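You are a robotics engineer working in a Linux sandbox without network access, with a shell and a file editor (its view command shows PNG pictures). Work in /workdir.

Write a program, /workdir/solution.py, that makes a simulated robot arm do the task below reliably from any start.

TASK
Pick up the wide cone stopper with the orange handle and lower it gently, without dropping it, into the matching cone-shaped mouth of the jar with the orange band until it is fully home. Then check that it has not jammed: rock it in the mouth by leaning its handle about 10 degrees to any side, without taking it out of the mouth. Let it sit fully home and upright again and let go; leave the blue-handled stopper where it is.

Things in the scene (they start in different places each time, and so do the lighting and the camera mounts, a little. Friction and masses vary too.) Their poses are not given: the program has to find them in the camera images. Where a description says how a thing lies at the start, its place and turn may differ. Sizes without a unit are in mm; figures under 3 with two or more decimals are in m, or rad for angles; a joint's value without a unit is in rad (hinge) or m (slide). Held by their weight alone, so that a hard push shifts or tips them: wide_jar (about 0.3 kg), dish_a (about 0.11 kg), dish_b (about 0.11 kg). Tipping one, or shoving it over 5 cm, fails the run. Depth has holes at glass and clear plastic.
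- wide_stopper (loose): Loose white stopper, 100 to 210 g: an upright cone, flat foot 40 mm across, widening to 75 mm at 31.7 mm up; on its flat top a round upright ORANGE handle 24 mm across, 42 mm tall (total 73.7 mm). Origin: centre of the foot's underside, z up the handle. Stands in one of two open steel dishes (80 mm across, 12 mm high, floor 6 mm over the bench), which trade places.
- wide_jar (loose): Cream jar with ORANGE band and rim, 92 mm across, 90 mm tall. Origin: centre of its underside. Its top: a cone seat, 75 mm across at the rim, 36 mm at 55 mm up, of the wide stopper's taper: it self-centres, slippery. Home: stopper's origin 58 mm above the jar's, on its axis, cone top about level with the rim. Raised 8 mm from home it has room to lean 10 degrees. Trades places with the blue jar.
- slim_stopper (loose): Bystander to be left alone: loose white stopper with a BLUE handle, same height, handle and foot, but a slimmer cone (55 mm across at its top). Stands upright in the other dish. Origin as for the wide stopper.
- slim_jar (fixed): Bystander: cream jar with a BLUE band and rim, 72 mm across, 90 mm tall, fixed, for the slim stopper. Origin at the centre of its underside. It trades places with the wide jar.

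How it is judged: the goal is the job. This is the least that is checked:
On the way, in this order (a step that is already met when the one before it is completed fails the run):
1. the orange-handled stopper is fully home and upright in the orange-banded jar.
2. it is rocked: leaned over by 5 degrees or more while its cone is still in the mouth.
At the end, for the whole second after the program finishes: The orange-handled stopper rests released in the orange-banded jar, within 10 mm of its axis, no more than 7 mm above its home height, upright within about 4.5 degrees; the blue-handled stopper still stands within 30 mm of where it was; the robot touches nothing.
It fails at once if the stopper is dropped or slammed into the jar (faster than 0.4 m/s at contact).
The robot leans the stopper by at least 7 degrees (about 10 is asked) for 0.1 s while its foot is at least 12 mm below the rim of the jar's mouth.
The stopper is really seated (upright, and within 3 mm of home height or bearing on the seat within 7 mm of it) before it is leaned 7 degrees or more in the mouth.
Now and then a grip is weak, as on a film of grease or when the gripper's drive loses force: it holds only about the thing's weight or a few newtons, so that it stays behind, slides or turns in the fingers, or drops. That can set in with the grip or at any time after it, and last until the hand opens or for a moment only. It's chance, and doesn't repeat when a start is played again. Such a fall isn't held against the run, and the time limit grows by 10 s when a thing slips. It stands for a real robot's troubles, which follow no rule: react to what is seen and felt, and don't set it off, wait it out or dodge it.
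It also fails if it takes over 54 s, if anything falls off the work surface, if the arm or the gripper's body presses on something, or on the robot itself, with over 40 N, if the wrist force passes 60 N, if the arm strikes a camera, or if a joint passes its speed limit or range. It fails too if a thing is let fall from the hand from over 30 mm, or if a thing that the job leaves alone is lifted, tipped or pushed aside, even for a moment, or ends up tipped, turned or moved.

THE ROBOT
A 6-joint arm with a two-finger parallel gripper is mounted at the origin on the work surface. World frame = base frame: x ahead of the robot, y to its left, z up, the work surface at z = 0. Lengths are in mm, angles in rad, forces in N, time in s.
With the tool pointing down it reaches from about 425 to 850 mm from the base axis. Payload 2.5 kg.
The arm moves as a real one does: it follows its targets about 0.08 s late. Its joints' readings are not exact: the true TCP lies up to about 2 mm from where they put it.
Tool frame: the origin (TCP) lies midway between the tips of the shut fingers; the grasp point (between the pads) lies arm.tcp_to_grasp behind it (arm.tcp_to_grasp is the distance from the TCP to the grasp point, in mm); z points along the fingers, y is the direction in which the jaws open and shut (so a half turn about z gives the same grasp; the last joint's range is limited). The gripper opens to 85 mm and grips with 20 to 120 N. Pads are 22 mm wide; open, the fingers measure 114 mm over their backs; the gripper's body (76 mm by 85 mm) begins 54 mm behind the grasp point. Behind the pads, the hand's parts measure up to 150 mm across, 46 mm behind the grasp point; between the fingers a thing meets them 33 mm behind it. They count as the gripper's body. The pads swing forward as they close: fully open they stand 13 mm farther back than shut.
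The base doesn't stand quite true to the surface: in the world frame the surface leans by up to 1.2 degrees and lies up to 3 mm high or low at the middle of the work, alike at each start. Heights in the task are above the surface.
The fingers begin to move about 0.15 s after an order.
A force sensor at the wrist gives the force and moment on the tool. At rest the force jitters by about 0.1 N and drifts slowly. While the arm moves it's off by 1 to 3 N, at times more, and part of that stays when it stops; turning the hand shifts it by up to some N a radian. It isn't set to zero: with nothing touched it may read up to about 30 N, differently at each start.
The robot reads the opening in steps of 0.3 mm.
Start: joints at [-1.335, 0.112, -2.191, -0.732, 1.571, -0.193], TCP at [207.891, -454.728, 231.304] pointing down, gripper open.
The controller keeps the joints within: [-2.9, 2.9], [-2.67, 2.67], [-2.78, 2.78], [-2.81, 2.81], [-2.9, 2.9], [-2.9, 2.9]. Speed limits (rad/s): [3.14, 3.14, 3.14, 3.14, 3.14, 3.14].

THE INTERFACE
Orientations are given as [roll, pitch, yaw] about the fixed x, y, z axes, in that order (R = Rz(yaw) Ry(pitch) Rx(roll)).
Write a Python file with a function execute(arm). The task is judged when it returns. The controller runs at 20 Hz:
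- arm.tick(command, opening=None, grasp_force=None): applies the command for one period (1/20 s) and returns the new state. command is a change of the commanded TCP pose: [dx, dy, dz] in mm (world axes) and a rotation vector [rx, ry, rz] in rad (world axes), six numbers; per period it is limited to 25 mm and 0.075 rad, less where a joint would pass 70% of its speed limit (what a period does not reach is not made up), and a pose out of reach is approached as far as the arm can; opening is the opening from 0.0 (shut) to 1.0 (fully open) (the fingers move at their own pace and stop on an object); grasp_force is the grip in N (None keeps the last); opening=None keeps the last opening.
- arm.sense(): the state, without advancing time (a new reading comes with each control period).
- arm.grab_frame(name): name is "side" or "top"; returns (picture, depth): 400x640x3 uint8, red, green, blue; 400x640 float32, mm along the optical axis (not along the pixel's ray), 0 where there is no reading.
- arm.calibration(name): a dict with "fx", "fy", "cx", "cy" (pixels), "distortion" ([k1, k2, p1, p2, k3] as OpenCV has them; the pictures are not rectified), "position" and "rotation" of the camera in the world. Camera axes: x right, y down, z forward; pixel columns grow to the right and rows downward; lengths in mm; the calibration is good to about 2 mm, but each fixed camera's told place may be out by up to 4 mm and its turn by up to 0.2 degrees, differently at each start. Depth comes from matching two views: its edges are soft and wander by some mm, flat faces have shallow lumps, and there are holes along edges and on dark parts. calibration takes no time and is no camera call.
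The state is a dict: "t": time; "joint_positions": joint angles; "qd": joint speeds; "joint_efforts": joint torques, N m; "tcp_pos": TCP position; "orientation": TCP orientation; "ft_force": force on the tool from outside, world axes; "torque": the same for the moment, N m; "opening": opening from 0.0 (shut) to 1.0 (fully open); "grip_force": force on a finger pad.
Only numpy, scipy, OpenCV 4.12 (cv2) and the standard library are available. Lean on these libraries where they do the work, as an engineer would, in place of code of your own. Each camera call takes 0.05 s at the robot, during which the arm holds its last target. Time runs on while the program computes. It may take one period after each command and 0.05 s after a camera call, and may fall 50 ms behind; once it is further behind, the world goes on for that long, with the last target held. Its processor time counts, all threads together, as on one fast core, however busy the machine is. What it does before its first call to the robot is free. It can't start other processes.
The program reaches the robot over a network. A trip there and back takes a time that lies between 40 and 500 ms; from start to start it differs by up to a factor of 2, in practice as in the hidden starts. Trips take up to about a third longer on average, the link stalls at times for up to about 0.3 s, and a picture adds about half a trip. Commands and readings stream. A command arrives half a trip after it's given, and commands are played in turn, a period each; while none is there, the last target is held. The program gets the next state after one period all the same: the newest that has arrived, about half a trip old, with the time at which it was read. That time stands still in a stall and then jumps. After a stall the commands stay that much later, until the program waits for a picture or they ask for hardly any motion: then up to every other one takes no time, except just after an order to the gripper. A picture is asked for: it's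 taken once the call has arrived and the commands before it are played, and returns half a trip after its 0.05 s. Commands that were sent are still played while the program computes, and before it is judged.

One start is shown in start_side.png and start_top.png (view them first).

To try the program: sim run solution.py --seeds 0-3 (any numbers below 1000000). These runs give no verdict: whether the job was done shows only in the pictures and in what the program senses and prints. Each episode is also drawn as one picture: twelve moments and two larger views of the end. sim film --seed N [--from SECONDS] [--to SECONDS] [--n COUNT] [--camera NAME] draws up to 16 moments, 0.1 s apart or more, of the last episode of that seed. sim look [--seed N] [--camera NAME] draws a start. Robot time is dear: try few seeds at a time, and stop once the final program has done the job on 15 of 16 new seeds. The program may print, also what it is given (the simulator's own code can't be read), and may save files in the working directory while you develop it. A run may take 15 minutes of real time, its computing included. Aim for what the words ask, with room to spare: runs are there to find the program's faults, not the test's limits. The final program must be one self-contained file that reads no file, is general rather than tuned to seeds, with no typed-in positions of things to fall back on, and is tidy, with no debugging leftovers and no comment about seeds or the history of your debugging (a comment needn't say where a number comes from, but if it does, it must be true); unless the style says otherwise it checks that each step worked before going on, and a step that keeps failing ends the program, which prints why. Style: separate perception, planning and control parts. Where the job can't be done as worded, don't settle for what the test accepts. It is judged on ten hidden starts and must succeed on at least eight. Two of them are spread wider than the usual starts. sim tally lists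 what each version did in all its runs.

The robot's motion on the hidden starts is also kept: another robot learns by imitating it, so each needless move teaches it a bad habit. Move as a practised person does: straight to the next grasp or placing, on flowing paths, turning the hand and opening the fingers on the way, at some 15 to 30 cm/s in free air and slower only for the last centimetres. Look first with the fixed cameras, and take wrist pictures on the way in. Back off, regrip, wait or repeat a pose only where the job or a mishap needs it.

View /workdir/start_side.png

View /workdir/start_top.png

```bash
cd /workdir; ls -la; sim --help; sim run --help; python3 -V; nproc
```

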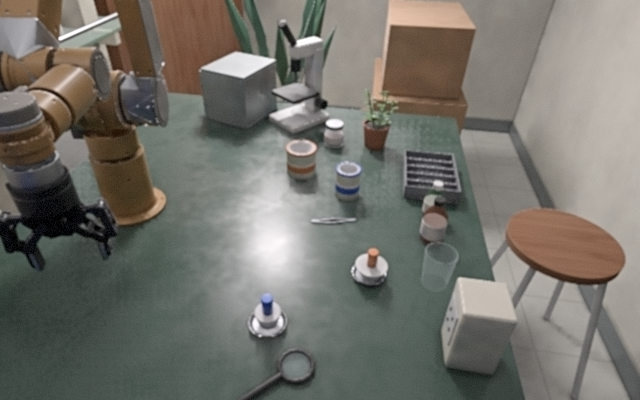

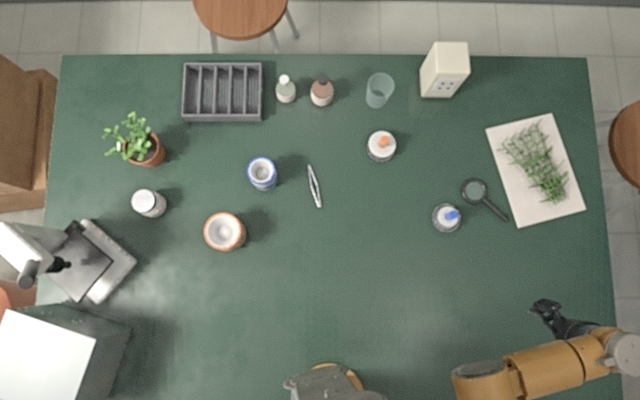

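```text
total 692
drwxr-xr-x  3 agent agent   4096 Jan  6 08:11 .
drwxr-xr-x 23 root  root    4096 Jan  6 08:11 ..
drwxr-xr-x  2 agent agent   4096 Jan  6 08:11 pics
-rw-r--r--  1 agent agent 348645 Jan  1  1970 start_side.png
-rw-r--r--  1 agent agent 343056 Jan  1  1970 start_top.png
usage: sim [-h] {run,look,film,tally} ...

positional arguments:
  {run,look,film,tally}

options:
  -h, --help            show this help message and exit
usage: sim run [-h] [--seeds SEEDS] [--film] program

positional arguments:
  program

options:
  -h, --help     show this help message and exit
  --seeds SEEDS
  --film
Python 3.13.15
4
```

```bash
cd /workdir; sim look --help; sim film --help; sim tally; mkdir -p data; cat > probe.py <<'E'
import numpy as np, pickle, time, os
def execute(arm):
    d={}
    d['s0']=arm.sense(); print(d['s0'], arm.tcp_to_grasp, [a for a in dir(arm) if not a.startswith('_')])
    for n in ('top','side'):
        d['cal_'+n]=arm.calibration(n); print(d['cal_'+n])
        d[n]=[]
        for k in range(2):
            d[n].append(arm.grab_frame(n)); print(arm.sense()['t'])
    for i in range(5): print(arm.tick([0]*6)['t'],end=' ')
    k=len(os.listdir('/workdir/data'))
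    pickle.dump(d,open('/workdir/data/p%d.pkl'%k,'wb'))
E
sim run probe.py --seeds 0-3; ls data pics
```

```text
usage: sim look [-h] [--seed SEED] [--camera CAMERA]

options:
  -h, --help       show this help message and exit
  --seed SEED
  --camera CAMERA
usage: sim film [-h] [--seed SEED] [--from START] [--to STOP] [--n N]
                [--camera CAMERA]

options:
  -h, --help       show this help message and exit
  --seed SEED
  --from START
  --to STOP
  --n N
  --camera CAMERA
no runs yet
seed 0: ran (2.05 s)
  peaks (forces smoothed over 0.04 s; joint_speed as a share of its limit): {'wrist_N': 0.03, 'joint_speed': 0.0}
  printed:
    {'t': 0.0, 'joint_positions': array([-1.33436412,  0.11642682, -2.19106289, -0.7271562 ,  1.57084062,
           -0.19252303]), 'qd': array([ 0.00043422, -0.0005201 , -0.00046023, -0.00013015, -0.00117299,
           -0.00019262]), 'joint_efforts': array([-4.87233588e-01, -2.55706822e+01,  2.24789120e+01, -5.86476536e+00,
           -1.86408305e-02,  1.64117067e-02]), 'tcp_pos': array([ 207.60951967, -453.23378552,  227.83480624]), 'orientation': array([-3.13972432,  0.00935251, -1.14183257]), 'ft_force': array([  3.86772389,   7.21218955, -12.0662826 ]), 'torque': array([ 0.22315747, -0.01756641,  0.06151195]), 'grip_force': 0.0, 'opening': 1.0001405152224825} 18.700000000000003 ['IKError', 'calibration', 'grab_frame', 'sense', 'tcp_to_grasp', 'tick']
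    {'fx': 420.5092839379816, 'fy': 420.5092839379816, 'cx': 318.4284712922964, 'cy': 201.3734415273705, 'distortion': array([-0.04103066,  0.        ,  0.        ,  0.        ,  0.        ]), 'position': array([ 335.65572404,   12.00945549, 1162.2650837 ]), 'rotation': array([-2.96854438,  0.01176048, -1.57662482])}
    0.0917
    0.2167
    {'fx': 425.27724221733286, 'fy': 425.27724221733286, 'cx': 313.2191889869543, 'cy': 203.16098590942752, 'distortion': array([0.03597577, 0.        , 0.        , 0.        , 0.        ]), 'position': array([ 649.47863113, -877.54199572,  719.53988966]), 'rotation': array([-2.21271304, -0.02359543,  0.14350856])}
    0.3333
    0.4583
    0.5 0.55 0.6083 0.6583 0.7083 
seed 1: ran (2.02 s)
  peaks (forces smoothed over 0.04 s; joint_speed as a share of its limit): {'wrist_N': 0.03, 'joint_speed': 0.0}
  printed:
    {'t': 0.0, 'joint_positions': array([-1.33435338,  0.11643667, -2.19107788, -0.7271669 ,  1.57084365,
           -0.19249461]), 'qd': array([-2.34427125e-04, -4.87472849e-05, -3.17620918e-04,  2.32031628e-04,
            6.87635986e-04,  6.51057714e-04]), 'joint_efforts': array([ -0.47833048, -25.62451926,  22.499232  ,  -5.85866826,
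             0.02672744,   0.03822189]), 'tcp_pos': array([ 207.61393116, -453.22663442,  227.82567706]), 'orientation': array([-3.1397189 ,  0.00936585, -1.14185022]), 'ft_force': array([ 1.0127986 , -7.03357125, -3.11571662]), 'torque': array([0.01851399, 0.00531362, 0.00110189]), 'grip_force': 0.0, 'opening': 1.0001405152224825} 18.700000000000003 ['IKError', 'calibration', 'grab_frame', 'sense', 'tcp_to_grasp', 'tick']
    {'fx': 420.5092839379816, 'fy': 420.5092839379816, 'cx': 318.4284712922964, 'cy': 201.3734415273705, 'distortion': array([-0.04103066,  0.        ,  0.        ,  0.        ,  0.        ]), 'position': array([ 320.33290756,   21.51837792, 1184.84950016]), 'rotation': array([-2.96027324,  0.01672664, -1.5906558 ])}
    0.0917
    0.2083
    {'fx': 425.27724221733286, 'fy': 425.27724221733286, 'cx': 313.2191889869543, 'cy': 203.16098590942752, 'distortion': array([0.03597577, 0.        , 0.        , 0.        , 0.        ]), 'position': array([ 648.80629464, -863.19998031,  733.90749665]), 'rotation': array([-2.22441268,  0.00722427,  0.12273042])}
    0.3167
    0.4333
    0.4833 0.5333 0.5833 0.6333 0.6833 
seed 2: ran (2.02 s)
  peaks (forces smoothed over 0.04 s; joint_speed as a share of its limit): {'wrist_N': 0.03, 'joint_speed': 0.0}
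  printed:
    {'t': 0.0, 'joint_positions': array([-1.33433891,  0.11643704, -2.19107097, -0.7271572 ,  1.57083196,
           -0.19248599]), 'qd': array([-0.000355  , -0.00065244,  0.00112294,  0.00062114,  0.00021912,
           -0.0009036 ]), 'joint_efforts': array([-4.87086099e-01, -2.56607091e+01,  2.24773076e+01, -5.86558383e+00,
           -1.49154871e-02, -2.95845861e-02]), 'tcp_pos': array([ 207.6180073 , -453.22496414,  227.8264153 ]), 'orientation': array([-3.13972985,  0.0093712 , -1.14184437]), 'ft_force': array([ -0.29116068,  -2.55034036, -10.39700045]), 'torque': array([ 0.07431675, -0.15184728,  0.03582462]), 'grip_force': 0.0, 'opening': 1.0001405152224825} 18.700000000000003 ['IKError', 'calibration', 'grab_frame', 'sense', 'tcp_to_grasp', 'tick']
    {'fx': 420.5092839379816, 'fy': 420.5092839379816, 'cx': 318.4284712922964, 'cy': 201.3734415273705, 'distortion': array([-0.04103066,  0.        ,  0.        ,  0.        ,  0.        ]), 'position': array([ 329.96717917,   39.38566875, 1188.29250996]), 'rotation': array([-2.96556713, -0.01436723, -1.55630527])}
    0.0917
    0.2083
    {'fx': 425.27724221733286, 'fy': 425.27724221733286, 'cx': 313.2191889869543, 'cy': 203.16098590942752, 'distortion': array([0.03597577, 0.        , 0.        , 0.        , 0.        ]), 'position': array([ 644.25180236, -860.79278519,  755.28854398]), 'rotation': array([-2.2531508 , -0.02550697,  0.13452978])}
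    0.3167
    0.425
    0.475 0.525 0.575 0.625 0.675 
seed 3: ran (2.16 s)
  peaks (forces smoothed over 0.04 s; joint_speed as a share of its limit): {'wrist_N': 0.03, 'joint_speed': 0.0}
  printed:
    {'t': 0.0, 'joint_positions': array([-1.33434933,  0.11643511, -2.1910817 , -0.72715842,  1.57085812,
           -0.19250027]), 'qd': array([-0.00051424,  0.00026392,  0.00061388,  0.00081361, -0.00055778,
           -0.00067653]), 'joint_efforts': array([-5.21448481e-01, -2.57215117e+01,  2.24680582e+01, -5.81952320e+00,
            4.45832968e-03, -5.89830843e-03]), 'tcp_pos': array([ 207.61820985, -453.22157604,  227.82282666]), 'orientation': array([-3.1397026 ,  0.00937361, -1.1418405 ]), 'ft_force': array([3.45222421, 0.09738559, 0.53972254]), 'torque': array([-0.0065971 , -0.04486039,  0.03022258]), 'grip_force': 0.0, 'opening': 1.0001405152224825} 18.700000000000003 ['IKError', 'calibration', 'grab_frame', 'sense', 'tcp_to_grasp', 'tick']
    {'fx': 420.5092839379816, 'fy': 420.5092839379816, 'cx': 318.4284712922964, 'cy': 201.3734415273705, 'distortion': array([-0.04103066,  0.        ,  0.        ,  0.        ,  0.        ]), 'position': array([ 343.21290467,   22.44514079, 1189.56384051]), 'rotation': array([-2.99438402,  0.0215648 , -1.54744269])}
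    0.1167
    0.2583
    {'fx': 425.27724221733286, 'fy': 425.27724221733286, 'cx': 313.2191889869543, 'cy': 203.16098590942752, 'distortion': array([0.03597577, 0.        , 0.        , 0.        , 0.        ]), 'position': array([ 629.07266491, -855.60176009,  719.32948842]), 'rotation': array([-2.22063656, -0.02204419,  0.1399251 ])}
    0.4
    0.55
    0.5917 0.65 0.6917 0.75 0.7917 
seed 0 drawn, picture: /workdir/pics/film_4_0.png
seed 1 drawn, picture: /workdir/pics/film_4_1.png
seed 2 drawn, picture: /workdir/pics/film_4_2.png
seed 3 drawn, picture: /workdir/pics/film_4_3.png
4 run
data:
p0.pkl
p1.pkl
p2.pkl
p3.pkl

pics:
film_4_0.png
film_4_1.png
film_4_2.png
film_4_3.png
```

```bash
cd /workdir; cat > an.py <<'E'
import numpy as np, pickle, cv2
from scipy.spatial.transform import Rotation as Ro
def cloud(cal,depth):
    K=np.array([[cal['fx'],0,cal['cx']],[0,cal['fy'],cal['cy']],[0,0,1]])
    v,u=np.mgrid[:400,:640]
    n=cv2.undistortPoints(np.stack([u,v],-1).reshape(-1,1,2).astype(np.float32),K,cal['distortion']).reshape(400,640,2)
    r=np.dstack([n,np.ones((400,640))])@Ro.from_euler('xyz',cal['rotation']).as_matrix().T
    return cal['position']+r*depth[...,None]
if __name__=='__main__':
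  rows=[]
  for k in range(4):
    d=pickle.load(open(f'data/p{k}.pkl','rb'))
    row=[]
    for n in('top','side'):
        im,dp=d[n][0]; P=cloud(d['cal_'+n],dp)
        m=(dp>0)&(abs(P[...,2])<25)&(P[...,0]>300)&(P[...,0]<800)&(abs(P[...,1])<500)
        X=P[m]
        for t in (20,10,5,4):
            A=np.c_[X[:,0]-550,X[:,1],np.ones(len(X))];c=np.linalg.lstsq(A,X[:,2],rcond=None)[0];r=X[:,2]-A@c;X=X[abs(r)<t]
        print(k,n,c,r.std(), np.std((dp-d[n][1][1])[m&(d[n][1][1]>0)]))
        h=cv2.applyColorMap(np.clip((P[...,2]+15)*2,0,255).astype(np.uint8),cv2.COLORMAP_JET);h[dp==0]=0
        row+= [im[...,::-1],h]
    rows.append(np.hstack(row))
  cv2.imwrite('o.png',np.vstack(rows))
E
python3 an.py
```

View /workdir/o.png

View /workdir/pics/film_4_1.png

```text
0 top [ 0.01266972  0.01785105 -2.62569279] 2.4144573425533515 3.8747876
0 side [0.01183735 0.01189002 2.77209331] 2.2116990872102815 3.8593352
1 top [0.01645422 0.01413424 1.03391337] 2.3864625024598913 3.8390298
1 side [ 0.01738749  0.01320105 -4.02464493] 2.1974778772620107 3.910601
2 top [0.01322626 0.01529788 5.24962588] 2.391717136679615 3.6869051
2 side [0.01014181 0.01429809 1.08204843] 2.1560767990071206 3.8589795
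3 top [0.01279366 0.011529   1.91723734] 2.4202089774112014 3.9579134
3 side [ 0.01226608  0.0085703  -5.40387887] 2.15657759609309 3.8051386
```

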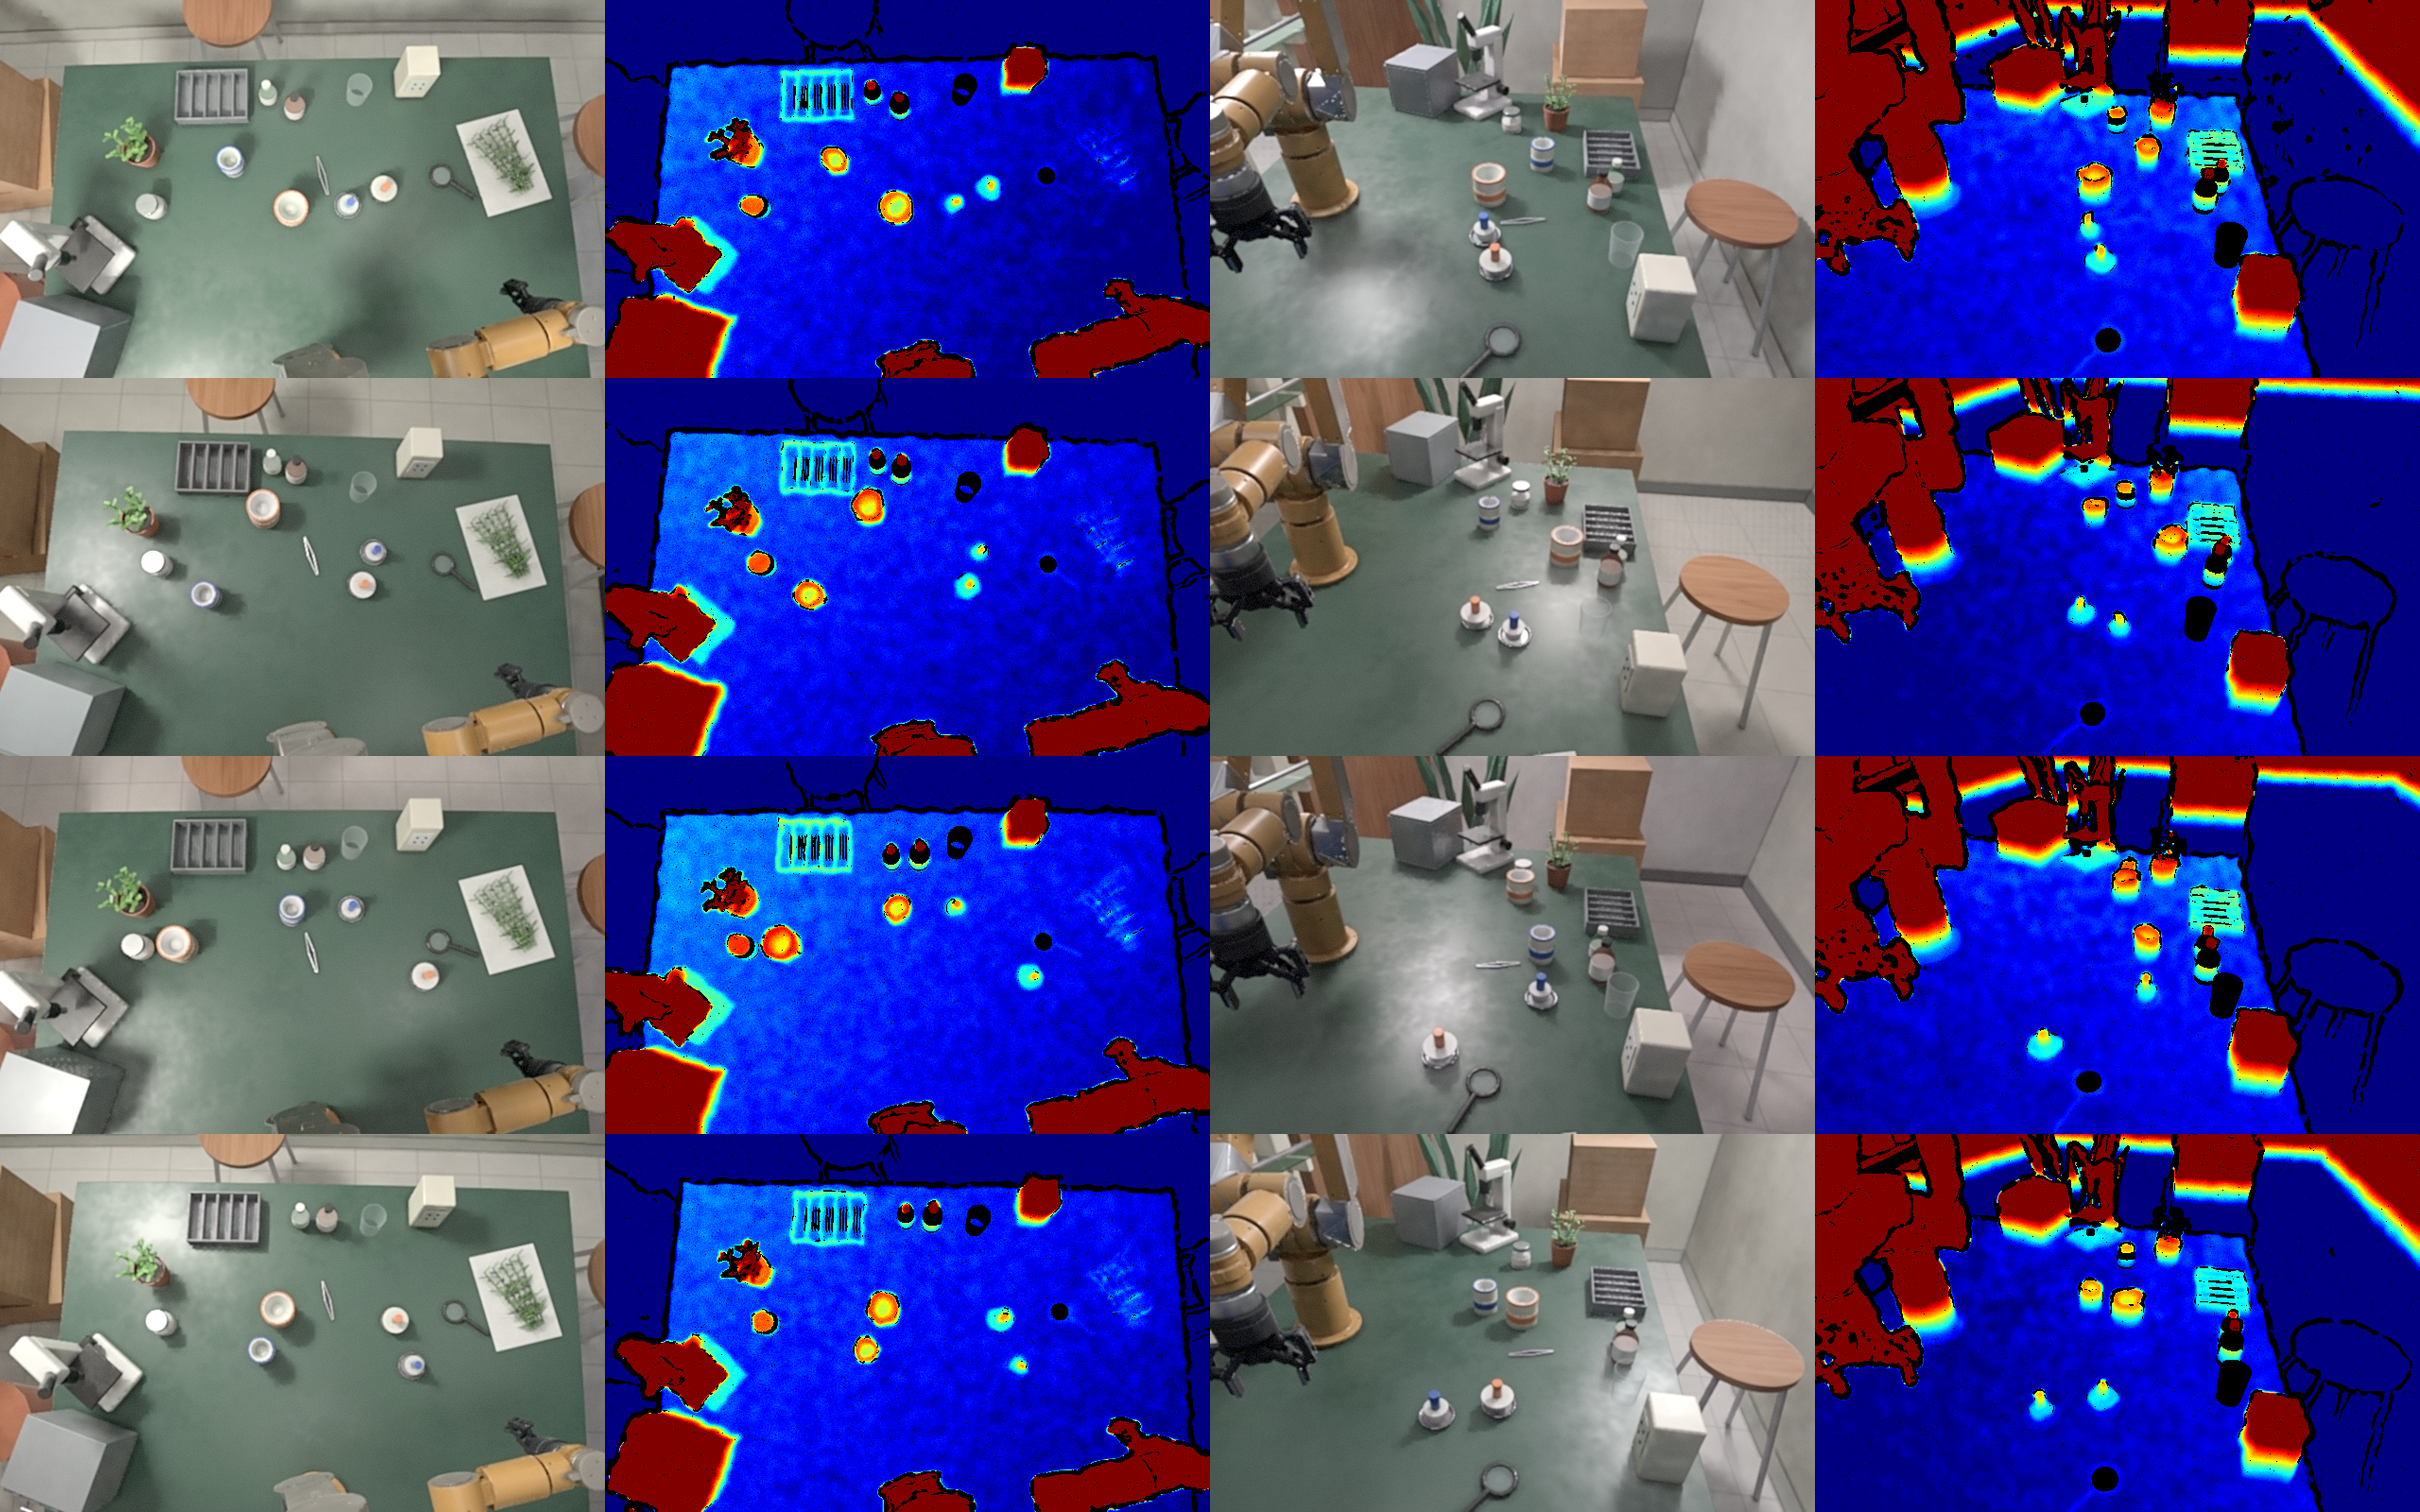

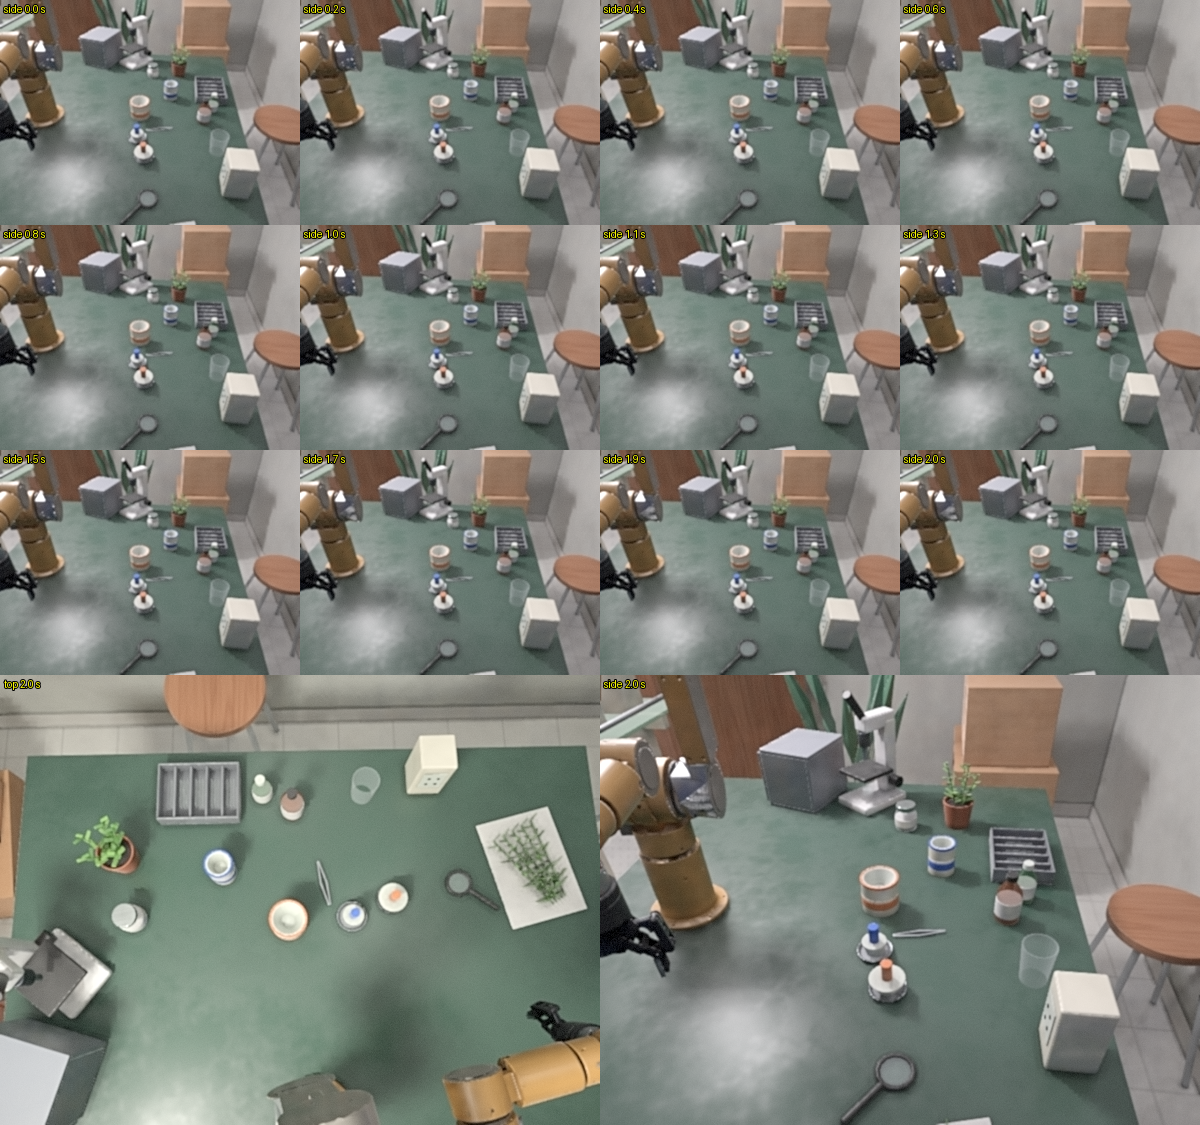

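```bash
cd /workdir; cat > z.py <<'E'
from an import *
pts={0:[(307,220),(405,199),(279,196),(286,276)],1:[(277,138),(383,218),(376,178),(281,248)],2:[(186,198),(449,232),(328,137),(243,308)],3:[(294,184),(418,196),(329,182),(303,281)]}
rows=[]
for k in range(4):
    d=pickle.load(open(f'data/p{k}.pkl','rb'))
    row=[]
    for i,(u,v) in enumerate(pts[k]):
        n='top' if i<2 else 'side'
        im,dp=d[n][0]
        row.append(cv2.resize(im[v-30:v+30,u-30:u+30,::-1],None,fx=6,fy=6,interpolation=cv2.INTER_NEAREST))
    rows.append(np.hstack(row))
cv2.imwrite('o.png',np.vstack(rows))
E
python3 z.py
```

View /workdir/o.png

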